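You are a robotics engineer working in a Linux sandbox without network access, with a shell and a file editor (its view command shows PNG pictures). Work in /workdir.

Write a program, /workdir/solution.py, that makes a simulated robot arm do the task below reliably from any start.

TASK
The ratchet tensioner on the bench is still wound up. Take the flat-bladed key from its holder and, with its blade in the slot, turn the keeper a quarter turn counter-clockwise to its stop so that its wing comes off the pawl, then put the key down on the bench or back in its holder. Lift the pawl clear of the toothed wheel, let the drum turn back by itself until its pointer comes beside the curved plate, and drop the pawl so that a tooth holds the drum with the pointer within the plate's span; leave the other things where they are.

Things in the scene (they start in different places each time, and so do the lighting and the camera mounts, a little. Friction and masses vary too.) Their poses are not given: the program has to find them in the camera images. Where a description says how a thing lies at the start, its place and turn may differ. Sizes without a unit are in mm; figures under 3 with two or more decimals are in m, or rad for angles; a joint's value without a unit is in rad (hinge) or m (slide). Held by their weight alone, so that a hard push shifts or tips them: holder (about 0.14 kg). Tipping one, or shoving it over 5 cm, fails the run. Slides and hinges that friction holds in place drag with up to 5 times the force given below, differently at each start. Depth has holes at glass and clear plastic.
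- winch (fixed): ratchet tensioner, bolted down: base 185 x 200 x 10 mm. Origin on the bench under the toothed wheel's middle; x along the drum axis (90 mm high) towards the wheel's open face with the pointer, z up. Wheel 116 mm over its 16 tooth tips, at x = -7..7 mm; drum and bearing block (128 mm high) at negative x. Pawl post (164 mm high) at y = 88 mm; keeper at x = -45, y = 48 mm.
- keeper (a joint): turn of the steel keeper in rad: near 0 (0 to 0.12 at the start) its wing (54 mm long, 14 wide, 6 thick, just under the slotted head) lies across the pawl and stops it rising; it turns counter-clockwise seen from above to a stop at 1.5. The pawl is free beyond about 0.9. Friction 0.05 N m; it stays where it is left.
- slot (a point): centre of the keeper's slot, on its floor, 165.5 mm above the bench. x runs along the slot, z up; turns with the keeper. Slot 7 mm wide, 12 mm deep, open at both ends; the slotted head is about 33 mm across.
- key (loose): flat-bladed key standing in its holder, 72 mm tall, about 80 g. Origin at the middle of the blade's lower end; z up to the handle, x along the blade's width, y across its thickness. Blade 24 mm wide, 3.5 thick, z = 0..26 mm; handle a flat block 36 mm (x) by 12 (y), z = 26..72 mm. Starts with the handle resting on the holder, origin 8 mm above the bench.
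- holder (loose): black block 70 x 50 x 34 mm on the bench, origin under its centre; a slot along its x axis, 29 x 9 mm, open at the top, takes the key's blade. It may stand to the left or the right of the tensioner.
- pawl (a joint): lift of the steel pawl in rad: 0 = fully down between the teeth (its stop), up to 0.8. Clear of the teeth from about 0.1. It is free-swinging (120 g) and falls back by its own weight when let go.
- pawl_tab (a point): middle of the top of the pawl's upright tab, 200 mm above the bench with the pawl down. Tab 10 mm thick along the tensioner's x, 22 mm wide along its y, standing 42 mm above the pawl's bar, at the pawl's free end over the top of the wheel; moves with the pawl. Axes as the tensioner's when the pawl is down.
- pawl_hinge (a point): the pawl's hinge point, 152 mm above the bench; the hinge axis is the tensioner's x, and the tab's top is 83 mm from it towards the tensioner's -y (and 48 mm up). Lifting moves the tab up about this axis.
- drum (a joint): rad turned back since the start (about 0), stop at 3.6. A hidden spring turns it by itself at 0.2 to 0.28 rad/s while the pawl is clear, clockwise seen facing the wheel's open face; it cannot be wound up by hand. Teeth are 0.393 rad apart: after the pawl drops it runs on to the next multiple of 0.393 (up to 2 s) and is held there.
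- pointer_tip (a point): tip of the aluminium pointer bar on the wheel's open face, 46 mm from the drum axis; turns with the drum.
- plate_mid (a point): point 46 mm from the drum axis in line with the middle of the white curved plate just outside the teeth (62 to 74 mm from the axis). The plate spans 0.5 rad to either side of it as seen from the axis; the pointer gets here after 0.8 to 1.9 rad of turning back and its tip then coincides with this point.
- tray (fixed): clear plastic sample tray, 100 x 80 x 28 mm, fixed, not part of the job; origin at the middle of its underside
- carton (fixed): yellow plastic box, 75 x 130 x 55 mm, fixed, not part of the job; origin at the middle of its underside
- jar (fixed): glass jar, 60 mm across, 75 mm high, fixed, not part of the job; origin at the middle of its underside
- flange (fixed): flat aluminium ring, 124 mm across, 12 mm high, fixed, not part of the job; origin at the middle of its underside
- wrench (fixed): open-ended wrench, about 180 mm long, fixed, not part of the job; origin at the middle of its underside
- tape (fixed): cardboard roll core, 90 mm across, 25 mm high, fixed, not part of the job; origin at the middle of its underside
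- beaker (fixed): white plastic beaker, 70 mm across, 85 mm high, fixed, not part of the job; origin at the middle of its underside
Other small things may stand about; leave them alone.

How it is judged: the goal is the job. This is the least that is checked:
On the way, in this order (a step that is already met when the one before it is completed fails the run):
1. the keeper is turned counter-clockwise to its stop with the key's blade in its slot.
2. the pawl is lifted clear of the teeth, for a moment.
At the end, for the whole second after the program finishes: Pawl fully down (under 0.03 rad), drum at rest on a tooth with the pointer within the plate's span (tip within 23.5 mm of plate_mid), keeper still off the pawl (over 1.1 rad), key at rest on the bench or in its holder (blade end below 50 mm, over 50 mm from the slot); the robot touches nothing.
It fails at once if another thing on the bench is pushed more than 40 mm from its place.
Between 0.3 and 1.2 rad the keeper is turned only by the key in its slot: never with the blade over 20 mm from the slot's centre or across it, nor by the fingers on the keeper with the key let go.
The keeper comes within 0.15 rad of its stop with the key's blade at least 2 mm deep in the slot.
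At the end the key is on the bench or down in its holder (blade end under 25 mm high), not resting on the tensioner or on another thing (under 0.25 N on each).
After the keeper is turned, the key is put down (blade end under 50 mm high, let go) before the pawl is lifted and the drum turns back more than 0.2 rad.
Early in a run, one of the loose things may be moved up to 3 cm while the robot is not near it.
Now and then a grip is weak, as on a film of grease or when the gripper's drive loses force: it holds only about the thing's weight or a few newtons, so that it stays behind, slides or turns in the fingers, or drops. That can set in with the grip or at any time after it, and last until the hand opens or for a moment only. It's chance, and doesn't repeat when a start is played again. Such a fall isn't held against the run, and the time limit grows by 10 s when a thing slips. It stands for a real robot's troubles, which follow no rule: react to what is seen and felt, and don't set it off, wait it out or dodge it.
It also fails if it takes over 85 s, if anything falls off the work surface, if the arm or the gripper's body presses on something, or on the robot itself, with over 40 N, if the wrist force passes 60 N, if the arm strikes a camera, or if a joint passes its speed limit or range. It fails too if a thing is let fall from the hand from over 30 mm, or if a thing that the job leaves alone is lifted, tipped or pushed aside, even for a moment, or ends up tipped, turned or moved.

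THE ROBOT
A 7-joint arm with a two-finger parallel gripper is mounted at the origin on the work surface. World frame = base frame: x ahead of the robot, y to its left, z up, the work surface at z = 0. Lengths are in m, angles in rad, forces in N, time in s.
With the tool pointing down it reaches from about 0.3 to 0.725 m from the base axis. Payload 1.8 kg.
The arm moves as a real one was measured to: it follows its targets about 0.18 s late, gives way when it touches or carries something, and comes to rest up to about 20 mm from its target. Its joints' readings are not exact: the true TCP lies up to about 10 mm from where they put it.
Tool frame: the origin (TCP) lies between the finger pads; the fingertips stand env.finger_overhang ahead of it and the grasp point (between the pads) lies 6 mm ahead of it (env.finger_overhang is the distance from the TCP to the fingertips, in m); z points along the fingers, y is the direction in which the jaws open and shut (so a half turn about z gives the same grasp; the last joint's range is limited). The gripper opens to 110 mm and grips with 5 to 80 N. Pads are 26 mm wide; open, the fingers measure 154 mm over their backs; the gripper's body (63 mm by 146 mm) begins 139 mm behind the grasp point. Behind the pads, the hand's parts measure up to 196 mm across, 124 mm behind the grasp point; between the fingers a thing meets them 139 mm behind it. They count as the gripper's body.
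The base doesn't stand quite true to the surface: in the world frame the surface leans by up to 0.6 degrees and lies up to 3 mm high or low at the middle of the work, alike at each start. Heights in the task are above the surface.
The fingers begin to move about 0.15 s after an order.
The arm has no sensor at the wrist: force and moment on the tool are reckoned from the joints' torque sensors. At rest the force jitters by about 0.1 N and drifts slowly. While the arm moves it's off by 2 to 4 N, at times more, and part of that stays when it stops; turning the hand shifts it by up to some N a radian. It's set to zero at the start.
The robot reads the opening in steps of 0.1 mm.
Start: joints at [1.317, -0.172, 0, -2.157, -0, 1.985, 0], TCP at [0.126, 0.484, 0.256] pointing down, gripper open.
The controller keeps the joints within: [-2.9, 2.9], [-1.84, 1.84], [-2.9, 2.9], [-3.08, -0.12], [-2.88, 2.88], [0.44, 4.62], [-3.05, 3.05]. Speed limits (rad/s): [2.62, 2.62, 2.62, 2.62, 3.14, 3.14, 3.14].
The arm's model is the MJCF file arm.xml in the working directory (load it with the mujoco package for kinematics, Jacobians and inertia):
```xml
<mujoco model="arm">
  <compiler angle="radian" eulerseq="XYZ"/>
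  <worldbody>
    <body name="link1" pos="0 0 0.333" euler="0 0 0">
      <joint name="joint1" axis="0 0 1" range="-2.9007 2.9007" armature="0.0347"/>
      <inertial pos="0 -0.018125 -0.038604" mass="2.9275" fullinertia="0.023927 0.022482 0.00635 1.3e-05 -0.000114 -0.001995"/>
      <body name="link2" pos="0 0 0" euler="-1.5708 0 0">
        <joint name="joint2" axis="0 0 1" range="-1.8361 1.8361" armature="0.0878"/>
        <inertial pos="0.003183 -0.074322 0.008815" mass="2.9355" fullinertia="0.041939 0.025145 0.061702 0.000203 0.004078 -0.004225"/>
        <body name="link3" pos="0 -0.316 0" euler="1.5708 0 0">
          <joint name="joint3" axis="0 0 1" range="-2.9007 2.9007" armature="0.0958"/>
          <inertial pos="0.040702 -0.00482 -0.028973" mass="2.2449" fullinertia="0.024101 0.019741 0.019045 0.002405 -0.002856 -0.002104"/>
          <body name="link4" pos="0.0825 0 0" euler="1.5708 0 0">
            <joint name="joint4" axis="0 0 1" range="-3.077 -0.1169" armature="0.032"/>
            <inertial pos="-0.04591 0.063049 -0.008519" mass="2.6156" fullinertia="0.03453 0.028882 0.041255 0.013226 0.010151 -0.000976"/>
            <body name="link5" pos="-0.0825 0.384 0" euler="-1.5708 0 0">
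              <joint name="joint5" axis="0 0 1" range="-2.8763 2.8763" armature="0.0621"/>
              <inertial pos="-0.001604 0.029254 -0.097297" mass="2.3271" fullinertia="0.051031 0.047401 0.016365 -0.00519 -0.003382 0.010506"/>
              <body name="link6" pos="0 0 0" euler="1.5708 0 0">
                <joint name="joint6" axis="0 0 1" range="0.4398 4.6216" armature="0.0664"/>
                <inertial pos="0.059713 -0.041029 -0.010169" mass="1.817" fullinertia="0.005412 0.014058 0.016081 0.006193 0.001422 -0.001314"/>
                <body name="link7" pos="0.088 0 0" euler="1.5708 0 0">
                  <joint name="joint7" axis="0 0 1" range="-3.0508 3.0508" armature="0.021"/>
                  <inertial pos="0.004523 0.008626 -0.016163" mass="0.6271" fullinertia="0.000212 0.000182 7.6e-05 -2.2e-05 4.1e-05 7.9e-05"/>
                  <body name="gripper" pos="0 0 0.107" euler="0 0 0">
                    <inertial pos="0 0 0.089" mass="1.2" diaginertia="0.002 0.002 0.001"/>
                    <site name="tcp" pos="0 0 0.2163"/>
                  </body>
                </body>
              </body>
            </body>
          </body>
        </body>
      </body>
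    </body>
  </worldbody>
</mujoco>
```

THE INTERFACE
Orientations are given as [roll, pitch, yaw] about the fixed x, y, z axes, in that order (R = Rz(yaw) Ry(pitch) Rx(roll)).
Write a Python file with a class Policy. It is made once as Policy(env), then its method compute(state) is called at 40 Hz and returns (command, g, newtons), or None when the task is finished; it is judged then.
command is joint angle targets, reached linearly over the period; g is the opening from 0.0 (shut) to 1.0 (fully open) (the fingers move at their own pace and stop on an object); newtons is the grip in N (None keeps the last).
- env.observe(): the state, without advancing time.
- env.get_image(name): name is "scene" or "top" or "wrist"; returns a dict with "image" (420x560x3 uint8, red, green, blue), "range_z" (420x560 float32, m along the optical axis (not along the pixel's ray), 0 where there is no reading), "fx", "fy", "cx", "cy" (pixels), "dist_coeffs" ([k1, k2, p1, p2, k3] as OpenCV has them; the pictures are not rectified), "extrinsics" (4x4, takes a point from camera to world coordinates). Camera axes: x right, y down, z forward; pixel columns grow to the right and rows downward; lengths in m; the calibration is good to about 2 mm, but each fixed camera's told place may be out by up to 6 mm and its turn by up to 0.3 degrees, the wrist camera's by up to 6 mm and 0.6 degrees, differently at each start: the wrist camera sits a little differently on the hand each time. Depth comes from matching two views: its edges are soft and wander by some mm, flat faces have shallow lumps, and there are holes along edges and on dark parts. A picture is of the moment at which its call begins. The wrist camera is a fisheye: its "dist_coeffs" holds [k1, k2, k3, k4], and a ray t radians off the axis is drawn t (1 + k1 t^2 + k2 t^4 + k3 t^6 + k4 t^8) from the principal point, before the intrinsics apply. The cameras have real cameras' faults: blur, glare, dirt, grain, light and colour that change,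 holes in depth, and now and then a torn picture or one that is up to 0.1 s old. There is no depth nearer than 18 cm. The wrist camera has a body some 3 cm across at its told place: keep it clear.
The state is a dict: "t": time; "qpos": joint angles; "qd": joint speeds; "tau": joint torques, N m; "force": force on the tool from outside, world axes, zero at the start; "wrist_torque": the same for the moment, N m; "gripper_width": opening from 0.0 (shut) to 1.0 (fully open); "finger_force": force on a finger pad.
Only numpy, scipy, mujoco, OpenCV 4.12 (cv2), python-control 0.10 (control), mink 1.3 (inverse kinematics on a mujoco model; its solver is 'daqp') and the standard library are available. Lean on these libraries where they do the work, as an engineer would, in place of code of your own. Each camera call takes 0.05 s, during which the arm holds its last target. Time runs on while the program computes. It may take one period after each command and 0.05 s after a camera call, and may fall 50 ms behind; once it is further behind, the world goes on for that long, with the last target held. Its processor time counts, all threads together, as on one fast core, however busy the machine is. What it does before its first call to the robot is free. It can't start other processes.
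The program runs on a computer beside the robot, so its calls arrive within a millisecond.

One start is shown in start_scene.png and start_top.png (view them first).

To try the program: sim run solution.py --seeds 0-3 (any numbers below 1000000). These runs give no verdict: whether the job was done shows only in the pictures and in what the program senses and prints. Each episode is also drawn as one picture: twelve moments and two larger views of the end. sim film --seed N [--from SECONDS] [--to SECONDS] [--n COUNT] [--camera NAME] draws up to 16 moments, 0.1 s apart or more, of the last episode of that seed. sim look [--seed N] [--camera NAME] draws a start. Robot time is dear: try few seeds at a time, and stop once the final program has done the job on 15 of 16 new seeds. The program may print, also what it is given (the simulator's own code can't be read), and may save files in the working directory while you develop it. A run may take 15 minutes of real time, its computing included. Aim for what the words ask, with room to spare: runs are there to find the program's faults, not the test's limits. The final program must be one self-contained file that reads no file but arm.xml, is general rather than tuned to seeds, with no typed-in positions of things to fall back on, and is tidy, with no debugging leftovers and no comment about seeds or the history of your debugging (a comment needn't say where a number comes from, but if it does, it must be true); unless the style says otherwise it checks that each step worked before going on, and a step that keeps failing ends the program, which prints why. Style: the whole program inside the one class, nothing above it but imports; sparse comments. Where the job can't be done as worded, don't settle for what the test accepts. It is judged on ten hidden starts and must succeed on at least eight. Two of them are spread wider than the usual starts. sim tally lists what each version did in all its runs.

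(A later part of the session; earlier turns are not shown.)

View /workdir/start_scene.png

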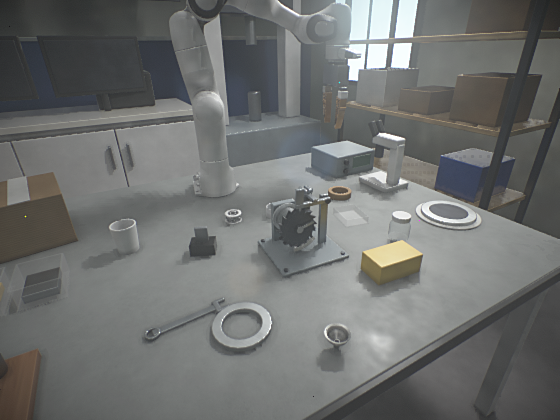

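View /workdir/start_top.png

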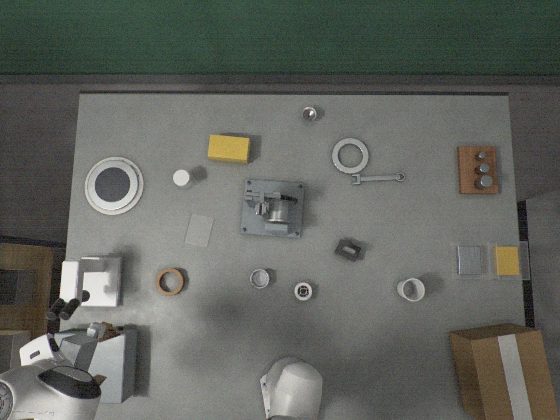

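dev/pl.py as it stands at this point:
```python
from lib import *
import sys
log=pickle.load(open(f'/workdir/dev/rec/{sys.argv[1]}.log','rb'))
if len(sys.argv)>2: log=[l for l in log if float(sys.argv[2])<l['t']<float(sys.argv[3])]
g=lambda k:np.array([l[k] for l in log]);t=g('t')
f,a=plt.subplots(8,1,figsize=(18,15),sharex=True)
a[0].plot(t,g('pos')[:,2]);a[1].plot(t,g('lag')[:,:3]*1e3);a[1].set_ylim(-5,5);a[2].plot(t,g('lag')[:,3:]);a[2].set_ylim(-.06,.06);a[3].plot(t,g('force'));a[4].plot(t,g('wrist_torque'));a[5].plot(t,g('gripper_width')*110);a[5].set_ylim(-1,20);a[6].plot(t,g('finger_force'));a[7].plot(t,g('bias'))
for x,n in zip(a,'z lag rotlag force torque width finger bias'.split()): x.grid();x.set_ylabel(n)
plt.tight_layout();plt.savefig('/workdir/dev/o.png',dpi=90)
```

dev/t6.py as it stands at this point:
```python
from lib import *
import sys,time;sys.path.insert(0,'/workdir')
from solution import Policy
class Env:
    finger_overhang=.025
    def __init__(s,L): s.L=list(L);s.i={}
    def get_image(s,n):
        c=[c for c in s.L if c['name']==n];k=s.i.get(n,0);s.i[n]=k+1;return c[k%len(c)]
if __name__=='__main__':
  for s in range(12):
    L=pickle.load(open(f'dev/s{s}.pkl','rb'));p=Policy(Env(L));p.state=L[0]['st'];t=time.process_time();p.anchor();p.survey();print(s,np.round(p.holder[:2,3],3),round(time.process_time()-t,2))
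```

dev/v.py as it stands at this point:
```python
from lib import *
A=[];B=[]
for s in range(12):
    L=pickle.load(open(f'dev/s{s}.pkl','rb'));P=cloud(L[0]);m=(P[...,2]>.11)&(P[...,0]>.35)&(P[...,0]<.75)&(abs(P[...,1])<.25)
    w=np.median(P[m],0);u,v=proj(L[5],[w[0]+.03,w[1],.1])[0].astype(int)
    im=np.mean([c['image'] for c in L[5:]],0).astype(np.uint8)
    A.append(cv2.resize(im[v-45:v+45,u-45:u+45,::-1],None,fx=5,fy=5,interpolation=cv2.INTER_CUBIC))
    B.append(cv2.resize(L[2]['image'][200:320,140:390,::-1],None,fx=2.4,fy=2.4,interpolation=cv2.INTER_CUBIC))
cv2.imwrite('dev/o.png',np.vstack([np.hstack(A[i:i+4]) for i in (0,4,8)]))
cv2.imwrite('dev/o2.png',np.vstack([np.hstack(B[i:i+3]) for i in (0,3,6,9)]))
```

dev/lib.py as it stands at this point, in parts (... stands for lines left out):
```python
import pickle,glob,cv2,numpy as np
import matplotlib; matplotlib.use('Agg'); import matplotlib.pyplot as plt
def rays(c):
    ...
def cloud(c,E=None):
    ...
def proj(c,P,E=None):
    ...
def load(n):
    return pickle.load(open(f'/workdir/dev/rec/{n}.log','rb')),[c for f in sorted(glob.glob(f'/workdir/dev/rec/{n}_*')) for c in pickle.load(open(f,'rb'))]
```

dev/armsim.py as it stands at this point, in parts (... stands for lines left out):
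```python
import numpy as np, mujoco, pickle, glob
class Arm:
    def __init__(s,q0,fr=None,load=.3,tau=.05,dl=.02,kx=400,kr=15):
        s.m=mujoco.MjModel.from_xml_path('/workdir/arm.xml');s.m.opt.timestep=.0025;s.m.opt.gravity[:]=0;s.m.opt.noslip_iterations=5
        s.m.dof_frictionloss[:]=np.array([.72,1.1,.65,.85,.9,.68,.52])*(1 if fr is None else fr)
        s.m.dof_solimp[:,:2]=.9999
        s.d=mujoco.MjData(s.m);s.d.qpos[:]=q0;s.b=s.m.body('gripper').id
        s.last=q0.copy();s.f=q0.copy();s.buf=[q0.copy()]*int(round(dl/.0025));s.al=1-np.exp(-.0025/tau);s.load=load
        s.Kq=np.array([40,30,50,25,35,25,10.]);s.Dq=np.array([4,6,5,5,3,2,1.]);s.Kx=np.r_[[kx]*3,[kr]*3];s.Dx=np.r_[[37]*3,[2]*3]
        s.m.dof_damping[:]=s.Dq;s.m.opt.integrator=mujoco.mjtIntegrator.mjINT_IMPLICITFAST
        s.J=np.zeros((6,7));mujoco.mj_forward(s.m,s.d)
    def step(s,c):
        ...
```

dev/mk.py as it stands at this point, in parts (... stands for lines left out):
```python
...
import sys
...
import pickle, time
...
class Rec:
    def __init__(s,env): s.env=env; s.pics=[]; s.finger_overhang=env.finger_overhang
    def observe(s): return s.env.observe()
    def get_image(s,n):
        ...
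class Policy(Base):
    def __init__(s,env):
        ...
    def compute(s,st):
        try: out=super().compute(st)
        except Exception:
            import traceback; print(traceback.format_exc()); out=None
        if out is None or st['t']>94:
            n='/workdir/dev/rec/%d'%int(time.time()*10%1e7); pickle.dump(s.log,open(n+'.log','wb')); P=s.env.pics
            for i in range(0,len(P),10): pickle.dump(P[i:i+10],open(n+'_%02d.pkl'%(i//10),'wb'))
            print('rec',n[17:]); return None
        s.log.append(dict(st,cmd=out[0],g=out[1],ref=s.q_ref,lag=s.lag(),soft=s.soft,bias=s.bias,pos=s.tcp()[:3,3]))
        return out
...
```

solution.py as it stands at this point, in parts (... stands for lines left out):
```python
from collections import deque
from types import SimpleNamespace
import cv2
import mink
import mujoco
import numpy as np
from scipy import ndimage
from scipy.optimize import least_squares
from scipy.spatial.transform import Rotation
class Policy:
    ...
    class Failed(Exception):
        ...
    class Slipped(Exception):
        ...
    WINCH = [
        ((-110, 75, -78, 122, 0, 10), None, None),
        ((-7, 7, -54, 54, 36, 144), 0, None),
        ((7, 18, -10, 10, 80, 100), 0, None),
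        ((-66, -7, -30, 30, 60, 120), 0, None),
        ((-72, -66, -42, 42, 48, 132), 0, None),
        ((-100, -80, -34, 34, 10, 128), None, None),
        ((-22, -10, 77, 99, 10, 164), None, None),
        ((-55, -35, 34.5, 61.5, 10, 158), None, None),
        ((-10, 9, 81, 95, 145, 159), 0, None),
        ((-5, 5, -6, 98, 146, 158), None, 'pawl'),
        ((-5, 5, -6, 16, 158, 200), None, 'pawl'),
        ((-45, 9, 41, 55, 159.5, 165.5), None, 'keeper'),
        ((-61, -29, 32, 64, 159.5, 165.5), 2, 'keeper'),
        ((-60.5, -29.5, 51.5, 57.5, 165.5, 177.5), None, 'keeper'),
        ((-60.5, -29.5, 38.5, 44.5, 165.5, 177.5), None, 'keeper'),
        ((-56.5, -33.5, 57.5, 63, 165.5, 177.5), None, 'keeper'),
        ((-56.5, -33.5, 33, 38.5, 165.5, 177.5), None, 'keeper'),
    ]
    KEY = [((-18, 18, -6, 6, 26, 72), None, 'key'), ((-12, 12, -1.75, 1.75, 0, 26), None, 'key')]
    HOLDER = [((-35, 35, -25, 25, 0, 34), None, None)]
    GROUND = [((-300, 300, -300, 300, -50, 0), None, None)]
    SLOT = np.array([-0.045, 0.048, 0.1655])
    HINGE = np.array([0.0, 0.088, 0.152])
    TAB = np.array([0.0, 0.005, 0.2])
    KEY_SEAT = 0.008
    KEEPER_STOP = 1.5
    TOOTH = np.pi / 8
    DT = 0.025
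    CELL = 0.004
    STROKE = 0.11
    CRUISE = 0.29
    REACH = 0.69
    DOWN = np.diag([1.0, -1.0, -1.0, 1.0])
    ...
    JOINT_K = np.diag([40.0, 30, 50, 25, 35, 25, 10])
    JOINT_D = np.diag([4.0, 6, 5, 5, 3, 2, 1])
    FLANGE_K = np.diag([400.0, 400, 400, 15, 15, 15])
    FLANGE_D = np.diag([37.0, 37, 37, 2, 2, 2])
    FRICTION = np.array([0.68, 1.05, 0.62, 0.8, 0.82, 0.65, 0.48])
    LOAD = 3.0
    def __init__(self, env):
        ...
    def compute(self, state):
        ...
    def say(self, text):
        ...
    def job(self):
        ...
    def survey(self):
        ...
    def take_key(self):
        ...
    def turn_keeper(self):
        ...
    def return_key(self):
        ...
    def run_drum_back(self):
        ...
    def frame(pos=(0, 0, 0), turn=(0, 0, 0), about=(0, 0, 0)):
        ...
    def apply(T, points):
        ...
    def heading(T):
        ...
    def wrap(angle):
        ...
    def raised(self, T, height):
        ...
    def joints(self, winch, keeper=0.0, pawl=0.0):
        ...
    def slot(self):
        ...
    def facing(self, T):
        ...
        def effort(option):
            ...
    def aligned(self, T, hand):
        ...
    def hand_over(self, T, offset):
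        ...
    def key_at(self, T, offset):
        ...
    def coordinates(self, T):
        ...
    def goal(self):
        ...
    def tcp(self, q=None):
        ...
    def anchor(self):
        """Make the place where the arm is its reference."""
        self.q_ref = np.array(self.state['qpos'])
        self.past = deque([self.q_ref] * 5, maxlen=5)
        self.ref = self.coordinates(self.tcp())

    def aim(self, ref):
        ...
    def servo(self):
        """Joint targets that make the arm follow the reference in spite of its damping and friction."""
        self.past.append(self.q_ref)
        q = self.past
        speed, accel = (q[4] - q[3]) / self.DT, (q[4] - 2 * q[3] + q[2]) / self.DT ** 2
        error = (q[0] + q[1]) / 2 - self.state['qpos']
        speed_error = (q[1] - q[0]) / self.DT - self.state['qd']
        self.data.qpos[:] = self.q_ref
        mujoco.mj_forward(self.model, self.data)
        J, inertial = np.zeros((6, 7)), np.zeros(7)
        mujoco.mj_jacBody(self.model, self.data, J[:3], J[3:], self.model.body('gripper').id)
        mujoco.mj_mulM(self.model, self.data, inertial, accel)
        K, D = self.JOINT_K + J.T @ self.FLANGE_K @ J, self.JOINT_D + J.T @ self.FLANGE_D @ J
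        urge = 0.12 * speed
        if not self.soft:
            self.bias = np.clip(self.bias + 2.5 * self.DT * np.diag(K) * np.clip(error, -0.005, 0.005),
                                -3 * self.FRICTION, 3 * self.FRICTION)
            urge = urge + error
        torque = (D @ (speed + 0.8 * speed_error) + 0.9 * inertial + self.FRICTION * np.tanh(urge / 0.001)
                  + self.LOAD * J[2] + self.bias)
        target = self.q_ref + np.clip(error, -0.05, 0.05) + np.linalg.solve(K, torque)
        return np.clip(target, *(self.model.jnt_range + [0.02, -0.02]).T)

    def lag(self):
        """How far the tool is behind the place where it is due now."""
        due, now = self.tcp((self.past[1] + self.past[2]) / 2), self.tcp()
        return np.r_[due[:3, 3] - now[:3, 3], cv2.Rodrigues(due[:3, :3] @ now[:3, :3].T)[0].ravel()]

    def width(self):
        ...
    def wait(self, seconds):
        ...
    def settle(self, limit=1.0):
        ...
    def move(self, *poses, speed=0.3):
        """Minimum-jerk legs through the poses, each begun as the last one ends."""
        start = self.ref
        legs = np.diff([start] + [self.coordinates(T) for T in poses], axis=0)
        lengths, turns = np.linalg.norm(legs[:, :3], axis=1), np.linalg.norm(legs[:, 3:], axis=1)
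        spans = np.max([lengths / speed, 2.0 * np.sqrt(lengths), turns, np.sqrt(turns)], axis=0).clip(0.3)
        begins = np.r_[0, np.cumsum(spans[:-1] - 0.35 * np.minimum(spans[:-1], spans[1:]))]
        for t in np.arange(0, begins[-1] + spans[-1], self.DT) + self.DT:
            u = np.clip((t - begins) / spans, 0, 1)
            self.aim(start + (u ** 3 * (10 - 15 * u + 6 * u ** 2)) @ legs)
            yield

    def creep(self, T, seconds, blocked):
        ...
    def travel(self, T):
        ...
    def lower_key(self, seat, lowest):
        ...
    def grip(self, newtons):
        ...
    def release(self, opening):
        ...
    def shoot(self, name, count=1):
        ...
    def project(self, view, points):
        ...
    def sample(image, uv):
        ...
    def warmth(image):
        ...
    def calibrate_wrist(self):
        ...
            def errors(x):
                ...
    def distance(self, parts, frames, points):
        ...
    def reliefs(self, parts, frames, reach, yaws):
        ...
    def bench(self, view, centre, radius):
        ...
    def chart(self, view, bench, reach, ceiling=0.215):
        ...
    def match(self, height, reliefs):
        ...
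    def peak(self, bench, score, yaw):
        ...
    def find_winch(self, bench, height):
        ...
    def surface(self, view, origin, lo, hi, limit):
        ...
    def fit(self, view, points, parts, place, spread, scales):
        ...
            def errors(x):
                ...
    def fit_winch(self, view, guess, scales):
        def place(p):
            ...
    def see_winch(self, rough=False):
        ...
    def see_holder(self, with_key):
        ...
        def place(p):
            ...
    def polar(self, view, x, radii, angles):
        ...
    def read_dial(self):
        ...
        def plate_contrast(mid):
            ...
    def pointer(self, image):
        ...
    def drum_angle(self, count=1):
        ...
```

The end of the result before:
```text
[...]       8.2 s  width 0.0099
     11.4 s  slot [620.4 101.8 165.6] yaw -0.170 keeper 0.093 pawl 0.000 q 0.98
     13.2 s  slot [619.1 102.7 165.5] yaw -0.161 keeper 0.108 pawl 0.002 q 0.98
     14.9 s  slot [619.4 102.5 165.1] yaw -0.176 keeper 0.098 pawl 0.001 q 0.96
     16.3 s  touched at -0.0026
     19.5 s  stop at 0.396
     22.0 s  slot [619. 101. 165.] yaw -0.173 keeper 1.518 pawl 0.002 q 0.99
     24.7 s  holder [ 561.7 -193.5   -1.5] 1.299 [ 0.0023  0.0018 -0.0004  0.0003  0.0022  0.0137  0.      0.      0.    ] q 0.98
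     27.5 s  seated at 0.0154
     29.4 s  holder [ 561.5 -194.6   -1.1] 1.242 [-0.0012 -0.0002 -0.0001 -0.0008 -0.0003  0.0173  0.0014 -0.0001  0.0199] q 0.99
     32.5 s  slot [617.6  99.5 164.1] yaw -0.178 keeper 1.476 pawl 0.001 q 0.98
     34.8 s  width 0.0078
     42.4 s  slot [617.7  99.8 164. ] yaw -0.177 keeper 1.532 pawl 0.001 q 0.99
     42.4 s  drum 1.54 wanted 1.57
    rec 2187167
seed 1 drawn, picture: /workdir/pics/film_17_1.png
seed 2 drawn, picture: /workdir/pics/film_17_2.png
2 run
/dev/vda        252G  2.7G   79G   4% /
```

```bash
cd /workdir; python dev/pl.py 2187167; cat > dev/v.py <<'E'
from t6 import *
f,a=plt.subplots(4,6,figsize=(21,15));a=a.ravel();i=0
for n in (2187131,2187167):
    log,P=load(n);W=[c for c in P if c['name']=='wrist' and c['held'] is not None][1::2]
    for c in W:
        a[i].imshow(c['image'][170:270,215:315]/c['image'][170:270,215:315].max(),interpolation='lanczos');a[i].set_title(round(c['st']['t'],1))
        d=c['range_z'][170:270,215:315];a[i+6].imshow(np.where(d>0,d,np.nan),cmap='turbo',vmin=.18,vmax=.3);i+=1
    i=12
plt.tight_layout();plt.savefig('dev/o2.png',dpi=90)
E
python dev/v.py
```

View /workdir/dev/o.png

View /workdir/dev/o2.png

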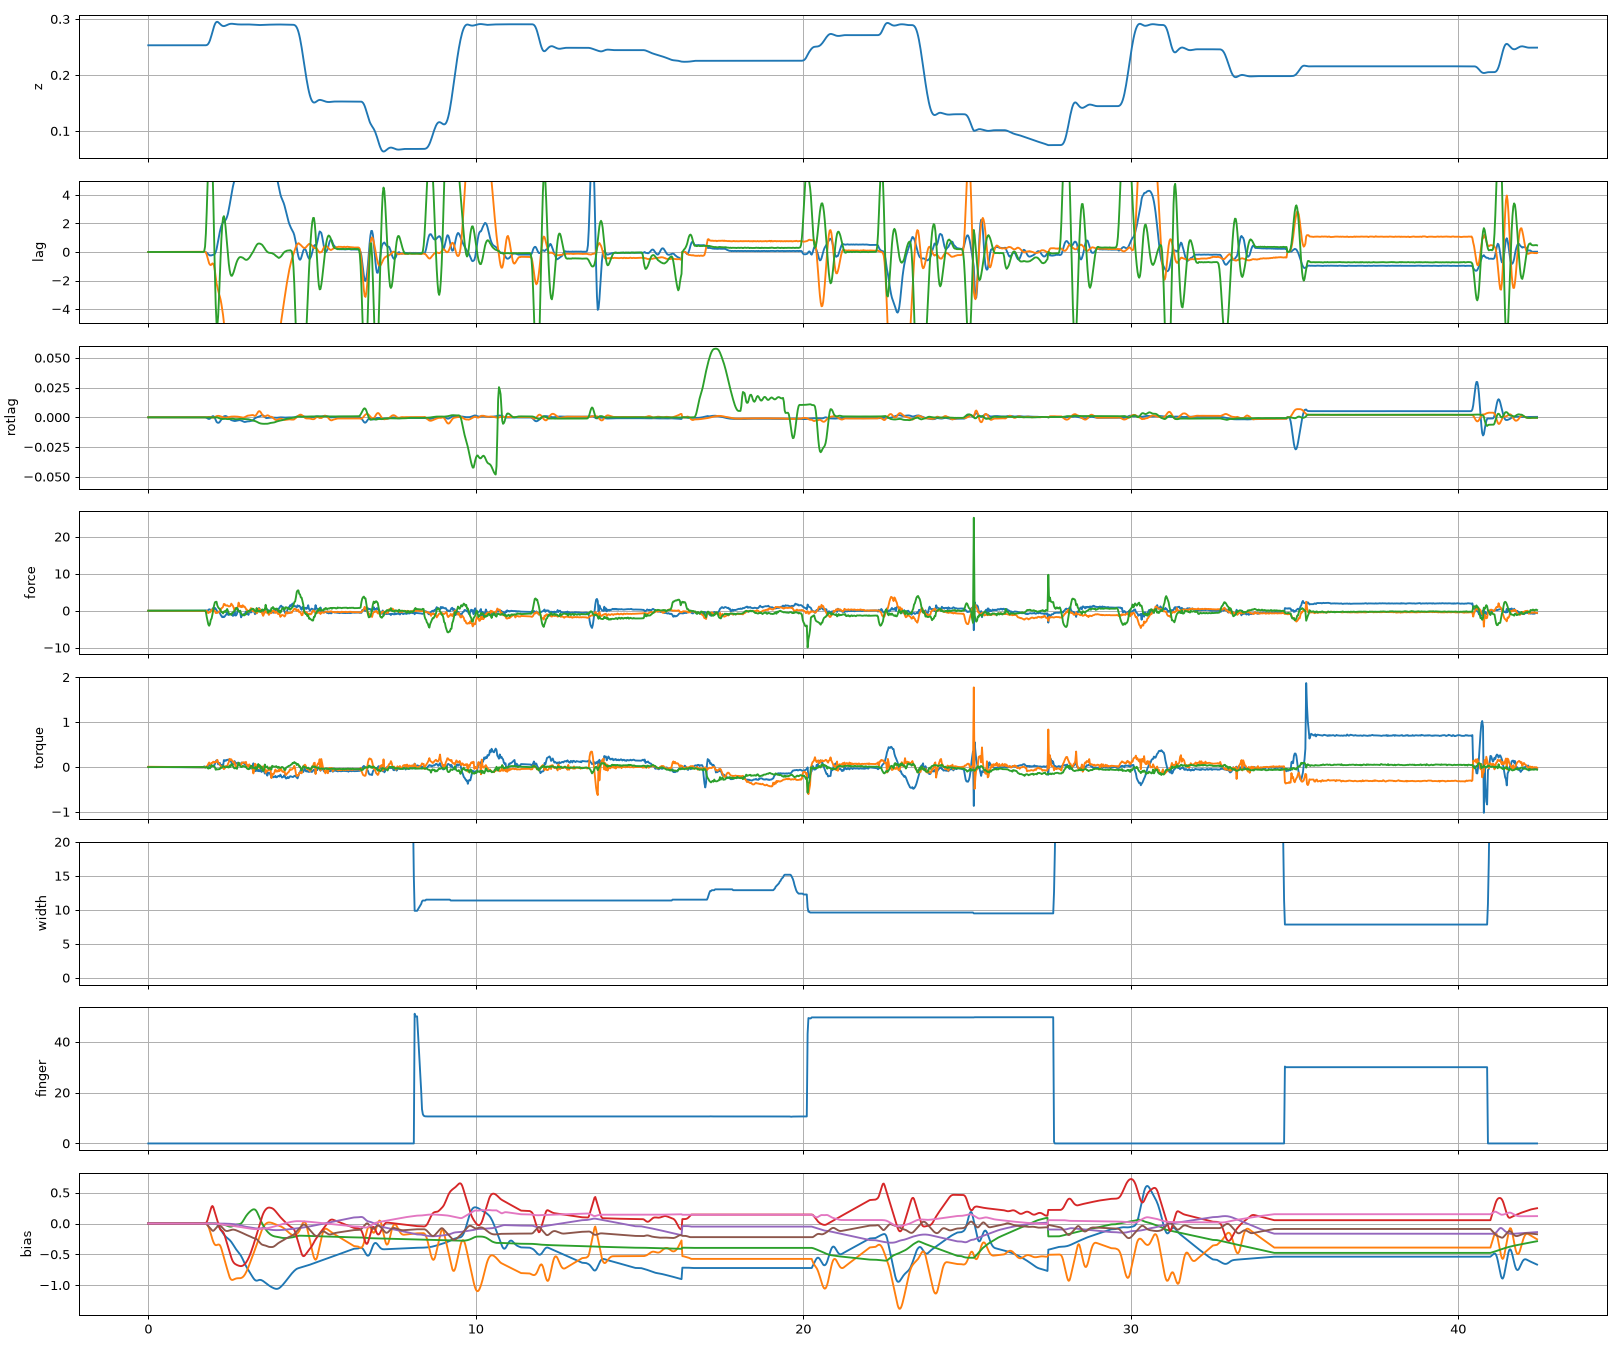

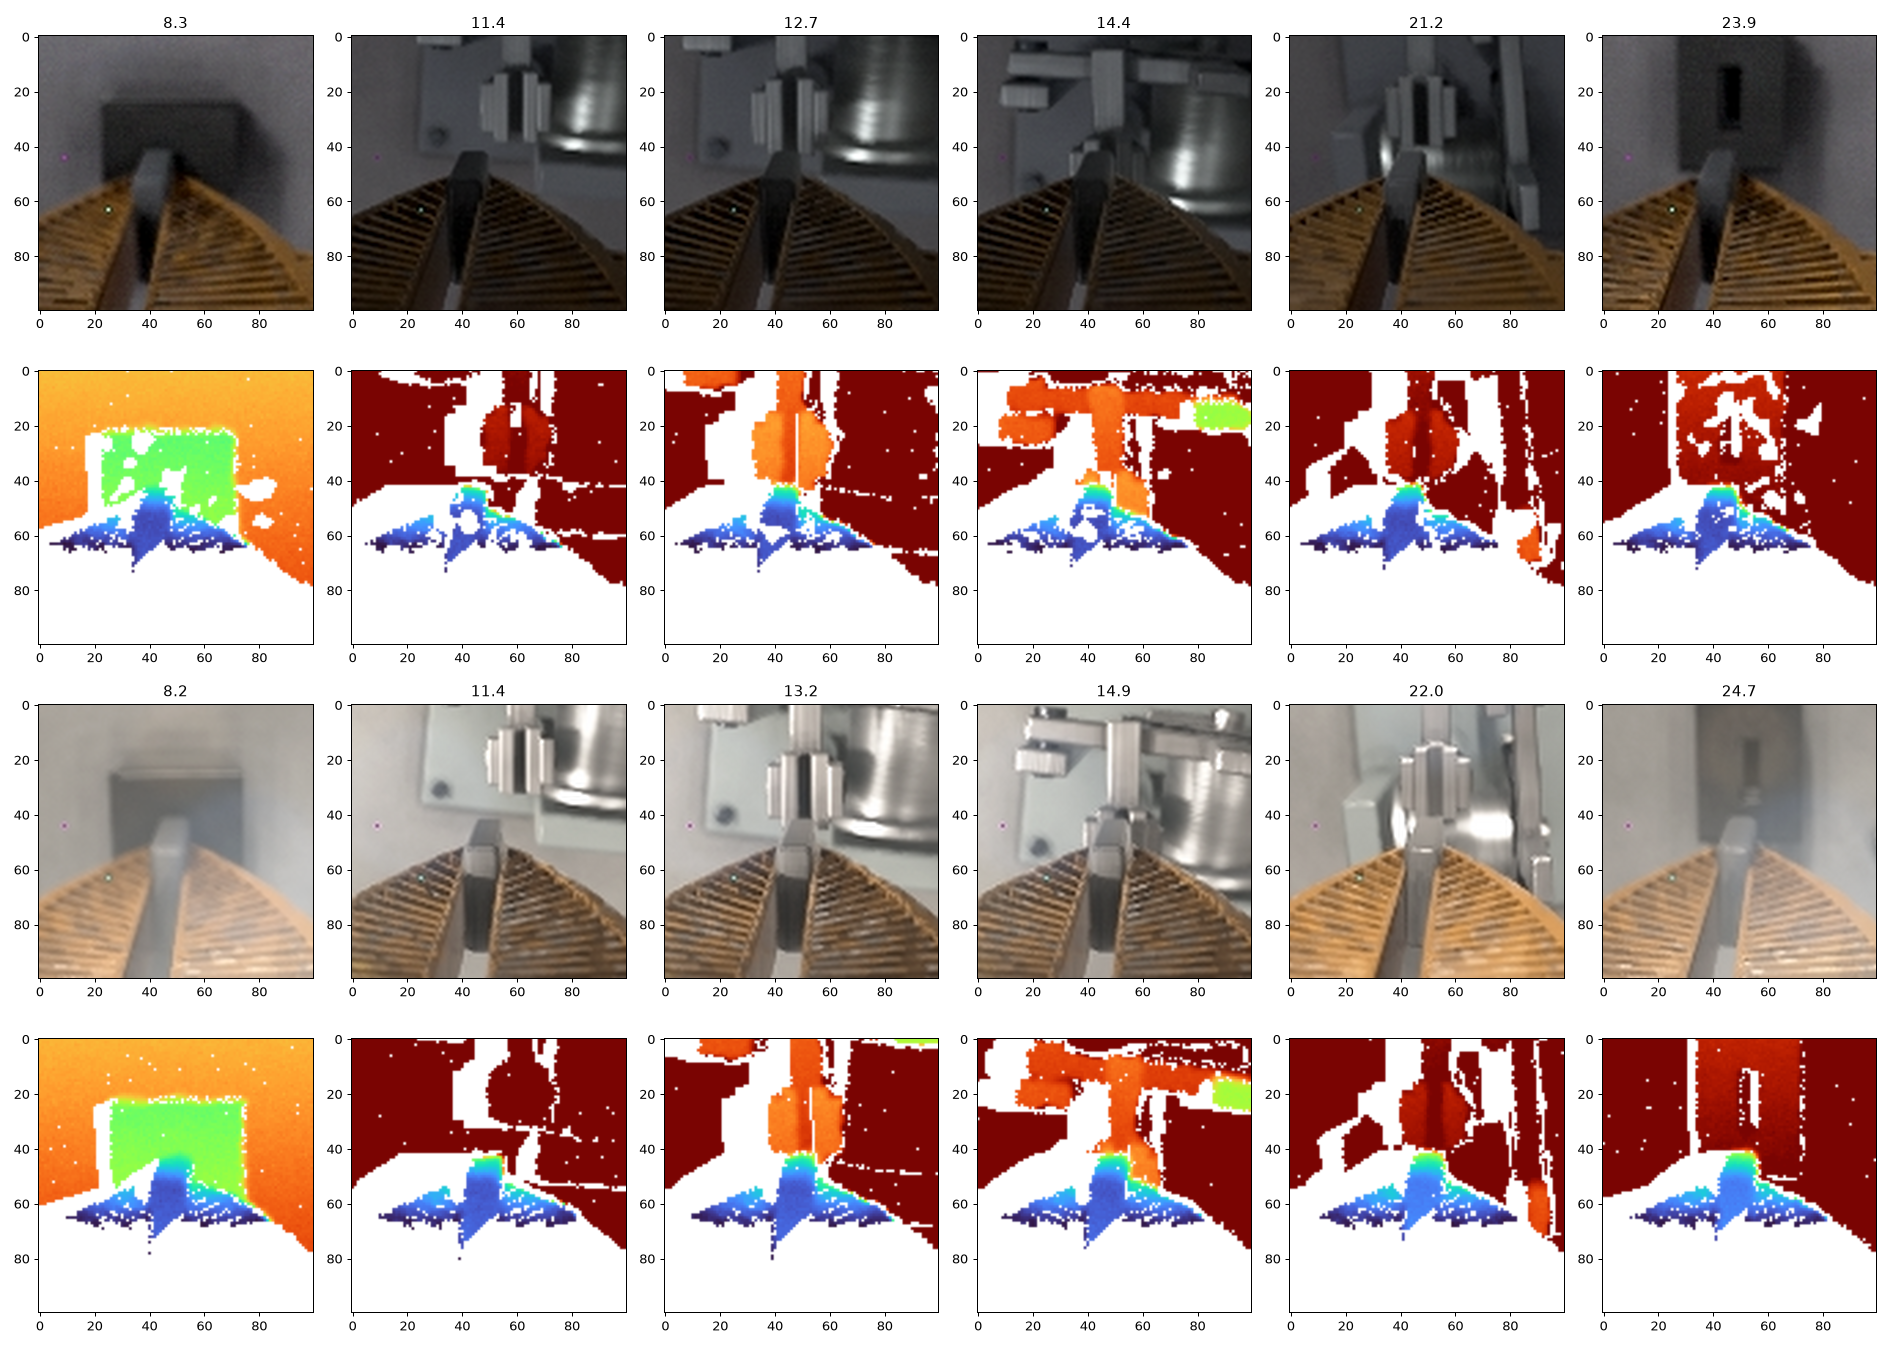

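```bash
cd /workdir; python dev/pl.py 2187131 13 22; cat > dev/id2.py <<'E'
import numpy as np,pickle,glob,mujoco
from armsim import Arm
from scipy.optimize import least_squares
np.set_printoptions(suppress=True,linewidth=200,precision=3)
for n in (2187131,2187167):
  log=pickle.load(open(f'/workdir/dev/rec/{n}.log','rb'));log=[l for l in log if l['t']<14.5 or 21<l['t']<25 or 28<l['t']<34]
  segs=[[log[0]]]
  for a,b in zip(log,log[1:]):
    if b['t']-a['t']>.03: segs.append([])
    segs[-1].append(b)
  segs=[s for s in segs if len(s)>30]
  def res(p):
    R=[]
    for s in segs:
        a=Arm(s[0]['qpos'],fr=p[:7],load=p[7],tau=p[8],dl=DL,kx=p[9]*400,kr=p[10]*15);a.m.dof_damping[:]=a.Dq*p[11:18];a.Dx*=np.repeat(p[18:20],3);a.Kq*=p[20:27]
        a.last=s[0]['cmd'].copy();a.f=a.last.copy();a.buf=[a.last]*len(a.buf)
        for l in s: R.append(a.d.qpos-l['qpos']);a.step(l['cmd'])
    return np.r_[np.ravel(R)*1e3,(p-p0)*30]
  p0=np.r_[np.ones(7),.3,.05,1,1,np.ones(7),1,1,np.ones(7)]
  for DL in (.01,.025,.04):
    r=least_squares(res,p0,diff_step=.02,max_nfev=8,loss='soft_l1');print(n,DL,np.std(res(p0)).round(2),np.std(r.fun).round(2),r.x[:7],r.x[7:11],r.x[11:18],r.x[18:20],r.x[20:],flush=True)
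E
cd dev; time python id2.py
```

View /workdir/dev/o.png

```text
Traceback (most recent call last):
  File "/workdir/dev/id2.py", line 21, in <module>
    r=least_squares(res,p0,diff_step=.02,max_nfev=8,loss='soft_l1');print(n,DL,np.std(res(p0)).round(2),np.std(r.fun).round(2),r.x[:7],r.x[7:11],r.x[11:18],r.x[18:20],r.x[20:],flush=True)
  File "/workdir/dev/id2.py", line 15, in res
    a=Arm(s[0]['qpos'],fr=p[:7],load=p[7],tau=p[8],dl=DL,kx=p[9]*400,kr=p[10]*15);a.m.dof_damping[:]=a.Dq*p[11:18];a.Dx*=np.repeat(p[18:20],3);a.Kq*=p[20:27]
                                                                                                                   ^^^^^^^^^^^^^^^^^^^^^^^^^^^
numpy._core._exceptions._UFuncOutputCastingError: Cannot cast ufunc 'multiply' output from dtype('float64') to dtype('int64') with casting rule 'same_kind'

real	0m0.669s
user	0m1.165s
sys	0m0.070s
```

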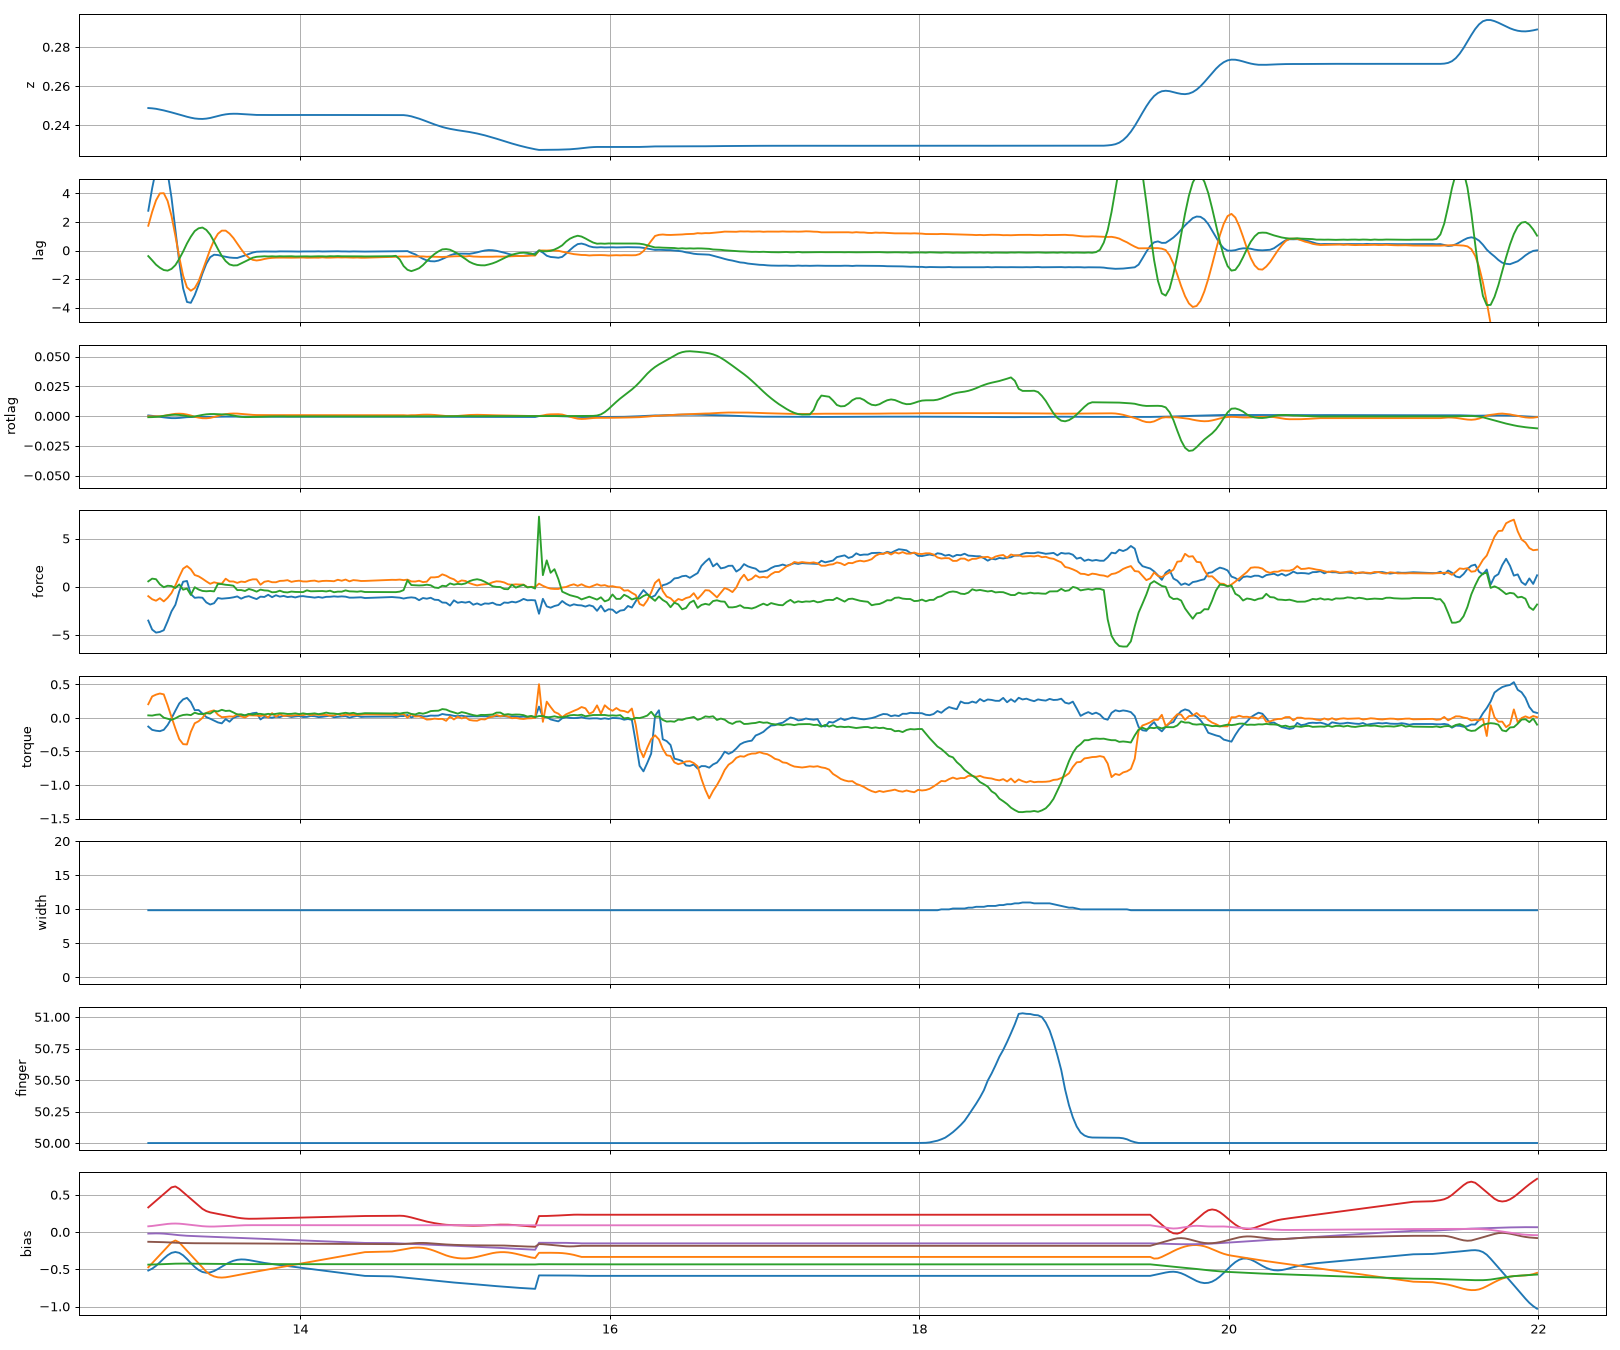

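```bash
cd /workdir/dev; sed -i 's/s.Kx=np.r_\[\[kx\]\*3,\[kr\]\*3\];s.Dx=np.r_\[\[37\]\*3/s.Kx=np.r_[[kx]*3,[kr]*3];s.Dx=np.r_[[37.]*3/' armsim.py; sed -i 's/lag=s.lag()/lag=lag/; s/        try: out=super().compute(st)/        s.state=st; lag=s.lag() if s.log else np.zeros(6)\n        try: out=super().compute(st)/' mk.py; time OMP_NUM_THREADS=1 OPENBLAS_NUM_THREADS=1 python id2.py
```

```text
2187131 0.01 6.06 3.82 [1.003 1.001 0.998 1.003 0.996 0.991 0.985] [0.335 0.062 0.989 1.023] [1.012 1.008 1.    1.014 1.    0.99  0.99 ] [0.982 0.991] [0.986 0.991 0.999 0.982 1.003 1.006 1.014]
2187131 0.025 3.63 2.94 [0.97  0.976 0.866 1.117 1.09  0.828 1.054] [0.363 0.049 0.939 1.292] [0.715 1.029 0.98  0.987 1.41  0.814 1.06 ] [0.889 1.23 ] [0.678 1.035 0.954 0.949 1.103 0.874 1.067]
2187131 0.04 6.15 2.93 [1.004 1.001 0.999 1.01  1.001 0.998 0.994] [0.337 0.034 0.992 1.013] [1.012 1.009 1.    1.028 1.001 0.996 0.988] [0.983 0.994] [0.987 0.987 0.998 0.97  0.998 1.    1.014]
2187167 0.01 5.33 3.74 [1.002 0.998 1.002 1.004 0.998 0.999 0.991] [0.324 0.063 1.    1.011] [1.016 1.    1.    1.01  1.    0.996 0.994] [0.983 0.997] [0.982 0.997 0.997 0.99  1.002 0.997 1.007]
2187167 0.025 3.58 2.75 [1.052 1.139 0.867 1.287 1.721 0.995 1.087] [0.402 0.048 0.971 1.622] [0.91  1.035 1.011 1.317 1.375 0.695 0.649] [0.916 1.557] [0.837 1.08  0.963 1.303 2.038 0.868 0.701]
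2187167 0.04 5.68 2.9 [1.003 0.999 1.003 1.01  0.997 1.005 0.994] [0.33  0.034 1.004 1.012] [1.018 1.001 1.001 1.021 1.    1.    0.989] [0.982 0.994] [0.98  0.994 0.995 0.98  1.004 0.99  1.013]
WARNING: Nan, Inf or huge value in QACC at DOF 2. The simulation is unstable. Time = 1.0625.

WARNING: Nan, Inf or huge value in QACC at DOF 0. The simulation is unstable. Time = 0.9325.

WARNING: Nan, Inf or huge value in QACC at DOF 2. The simulation is unstable. Time = 1.2275.

WARNING: Nan, Inf or huge value in QACC at DOF 2. The simulation is unstable. Time = 1.0325.

WARNING: Nan, Inf or huge value in QACC at DOF 0. The simulation is unstable. Time = 1.1825.

WARNING: Nan, Inf or huge value in QACC at DOF 0. The simulation is unstable. Time = 1.1200.

WARNING: Nan, Inf or huge value in QACC at DOF 1. The simulation is unstable. Time = 1.0275.

WARNING: Nan, Inf or huge value in QACC at DOF 0. The simulation is unstable. Time = 1.0550.

WARNING: Nan, Inf or huge value in QACC at DOF 0. The simulation is unstable. Time = 0.8300.

WARNING: Nan, Inf or huge value in QACC at DOF 0. The simulation is unstable. Time = 0.7850.

WARNING: Nan, Inf or huge value in QACC at DOF 2. The simulation is unstable. Time = 0.8775.

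WARNING: Nan, Inf or huge value in QACC at DOF 2. The simulation is unstable. Time = 0.7950.

WARNING: Nan, Inf or huge value in QACC at DOF 0. The simulation is unstable. Time = 0.9325.

WARNING: Nan, Inf or huge value in QACC at DOF 0. The simulation is unstable. Time = 0.8475.

WARNING: Nan, Inf or huge value in QACC at DOF 0. The simulation is unstable. Time = 0.8200.

WARNING: Nan, Inf or huge value in QACC at DOF 0. The simulation is unstable. Time = 0.8725.

WARNING: Nan, Inf or huge value in QACC at DOF 0. The simulation is unstable. Time = 0.8600.

WARNING: Nan, Inf or huge value in QACC at DOF 2. The simulation is unstable. Time = 0.8850.

WARNING: Nan, Inf or huge value in QACC at DOF 0. The simulation is unstable. Time = 0.3625.

WARNING: Nan, Inf or huge value in QACC at DOF 0. The simulation is unstable. Time = 0.3125.

WARNING: Nan, Inf or huge value in QACC at DOF 0. The simulation is unstable. Time = 0.3850.

WARNING: Nan, Inf or huge value in QACC at DOF 0. The simulation is unstable. Time = 0.3825.

WARNING: Nan, Inf or huge value in QACC at DOF 0. The simulation is unstable. Time = 0.3450.

WARNING: Nan, Inf or huge value in QACC at DOF 0. The simulation is unstable. Time = 0.3625.

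WARNING: Nan, Inf or huge value in QACC at DOF 0. The simulation is unstable. Time = 0.3575.

WARNING: Nan, Inf or huge value in QACC at DOF 0. The simulation is unstable. Time = 0.3800.

WARNING: Nan, Inf or huge value in QACC at DOF 0. The simulation is unstable. Time = 0.3950.

WARNING: Nan, Inf or huge value in QACC at DOF 0. The simulation is unstable. Time = 0.3675.

WARNING: Nan, Inf or huge value in QACC at DOF 1. The simulation is unstable. Time = 0.7300.

WARNING: Nan, Inf or huge value in QACC at DOF 2. The simulation is unstable. Time = 0.7300.

WARNING: Nan, Inf or huge value in QACC at DOF 0. The simulation is unstable. Time = 0.7825.

WARNING: Nan, Inf or huge value in QACC at DOF 0. The simulation is unstable. Time = 0.7100.

WARNING: Nan, Inf or huge value in QACC at DOF 0. The simulation is unstable. Time = 0.7100.

WARNING: Nan, Inf or huge value in QACC at DOF 2. The simulation is unstable. Time = 0.8900.

WARNING: Nan, Inf or huge value in QACC at DOF 0. The simulation is unstable. Time = 0.7550.

WARNING: Nan, Inf or huge value in QACC at DOF 0. The simulation is unstable. Time = 0.8150.

WARNING: Nan, Inf or huge value in QACC at DOF 0. The simulation is unstable. Time = 0.7350.

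WARNING: Nan, Inf or huge value in QACC at DOF 3. The simulation is unstable. Time = 0.7050.

WARNING: Nan, Inf or huge value in QACC at DOF 0. The simulation is unstable. Time = 0.7250.

WARNING: Nan, Inf or huge value in QACC at DOF 0. The simulation is unstable. Time = 0.7475.

WARNING: Nan, Inf or huge value in QACC at DOF 0. The simulation is unstable. Time = 0.7800.

WARNING: Nan, Inf or huge value in QACC at DOF 0. The simulation is unstable. Time = 0.7525.

WARNING: Nan, Inf or huge value in QACC at DOF 2. The simulation is unstable. Time = 0.7350.

WARNING: Nan, Inf or huge value in QACC at DOF 0. The simulation is unstable. Time = 0.9475.

WARNING: Nan, Inf or huge value in QACC at DOF 0. The simulation is unstable. Time = 0.7675.

WARNING: Nan, Inf or huge value in QACC at DOF 0. The simulation is unstable. Time = 0.7600.

WARNING: Nan, Inf or huge value in QACC at DOF 0. The simulation is unstable. Time = 0.7475.

WARNING: Nan, Inf or huge value in QACC at DOF 0. The simulation is unstable. Time = 0.7425.

WARNING: Nan, Inf or huge value in QACC at DOF 0. The simulation is unstable. Time = 0.3200.

WARNING: Nan, Inf or huge value in QACC at DOF 0. The simulation is unstable. Time = 0.3225.

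WARNING: Nan, Inf or huge value in QACC at DOF 0. The simulation is unstable. Time = 0.3275.

WARNING: Nan, Inf or huge value in QACC at DOF 3. The simulation is unstable. Time = 0.3475.

WARNING: Nan, Inf or huge value in QACC at DOF 0. The simulation is unstable. Time = 0.3025.

WARNING: Nan, Inf or huge value in QACC at DOF 0. The simulation is unstable. Time = 0.3875.

WARNING: Nan, Inf or huge value in QACC at DOF 0. The simulation is unstable. Time = 0.3225.

WARNING: Nan, Inf or huge value in QACC at DOF 0. The simulation is unstable. Time = 0.3500.

WARNING: Nan, Inf or huge value in QACC at DOF 0. The simulation is unstable. Time = 0.3250.

WARNING: Nan, Inf or huge value in QACC at DOF 2. The simulation is unstable. Time = 0.3550.


real	4m39.341s
user	4m38.016s
sys	0m1.161s
```

```bash
cd /workdir; rm -f dev/MUJOCO_LOG.TXT; cp solution.py dev/sol_v1.py; python - <<'E'
s=open('solution.py').read()
s=s.replace('''        self.past = deque([self.q_ref] * 5, maxlen=5)
''','''        self.past = deque([self.q_ref] * 4, maxlen=4)
        self.due = self.q_ref
''')
a=s.index("        q = self.past\n");b=s.index("        self.data.qpos[:] = self.q_ref\n        mujoco.mj_forward")
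s=s[:a]+'''        q = self.past
        accel = (q[3] - 2 * q[2] + q[1]) / self.DT ** 2
        speed = (q[3] - q[2]) / self.DT + accel * self.DT / 2
        self.due = self.due + 0.43 * ((q[0] + q[1]) / 2 - self.due)
        error = self.due - self.state['qpos']
        speed_error = (q[1] - self.due) / 0.045 - self.state['qd']
'''+s[b:]
s=s.replace('''        due, now = self.tcp((self.past[1] + self.past[2]) / 2), self.tcp()''','''        due, now = self.tcp(self.due + 0.43 * ((self.past[1] + self.past[2]) / 2 - self.due)), self.tcp()''')
s=s.replace("2.0 * np.sqrt(lengths)","2.6 * np.sqrt(lengths)")
open('solution.py','w').write(s)
E
cat > dev/t8.py <<'E'
from t6 import *
from armsim import Arm
import sol_v1
f,ax=plt.subplots(4,2,figsize=(18,12))
for c,cls in enumerate((sol_v1.Policy,Policy)):
  for r,(x,y,fr,tau,dl) in enumerate(((.45,0,1,.045,.03),(.62,.1,1,.045,.03),(.6,-.3,.85,.034,.04),(.4,.3,1.2,.05,.025))):
    p=cls(Env([]));a=Arm(np.array([1.317,-.172,0,-2.157,0,1.985,0]),fr=fr,load=.34,tau=tau,dl=dl,kr=17)
    def job():
        p.anchor();T=p.frame((x,y,.15),(0,0,1.5))@p.DOWN
        yield from p.travel(T);yield from p.move(p.raised(T,-.08),speed=.1);yield from p.settle();yield from p.move(p.raised(T,-.035));yield from p.settle()
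        yield from p.move(p.frame((.025,0,-.004))@p.goal());yield from p.settle();yield from p.creep(p.raised(p.goal(),-.022),1.1,lambda:False);yield from p.settle()
    p.steps=job();L=[];t=0
    while True:
        o=p.compute(dict(t=t,qpos=a.d.qpos.copy(),qd=a.d.qvel+np.random.normal(size=7)*.0013))
        if o is None: break
        L.append(np.r_[t,p.ref[:3]-p.tcp()[:3,3]]);a.step(o[0]);t+=.025
    L=np.array(L);ax[r,c].plot(L[:,0],L[:,1:]*1e3);ax[r,c].set_ylim(-5,5);ax[r,c].grid()
plt.tight_layout();plt.savefig('dev/o.png',dpi=90)
E
python dev/t8.py
```

View /workdir/dev/o.png

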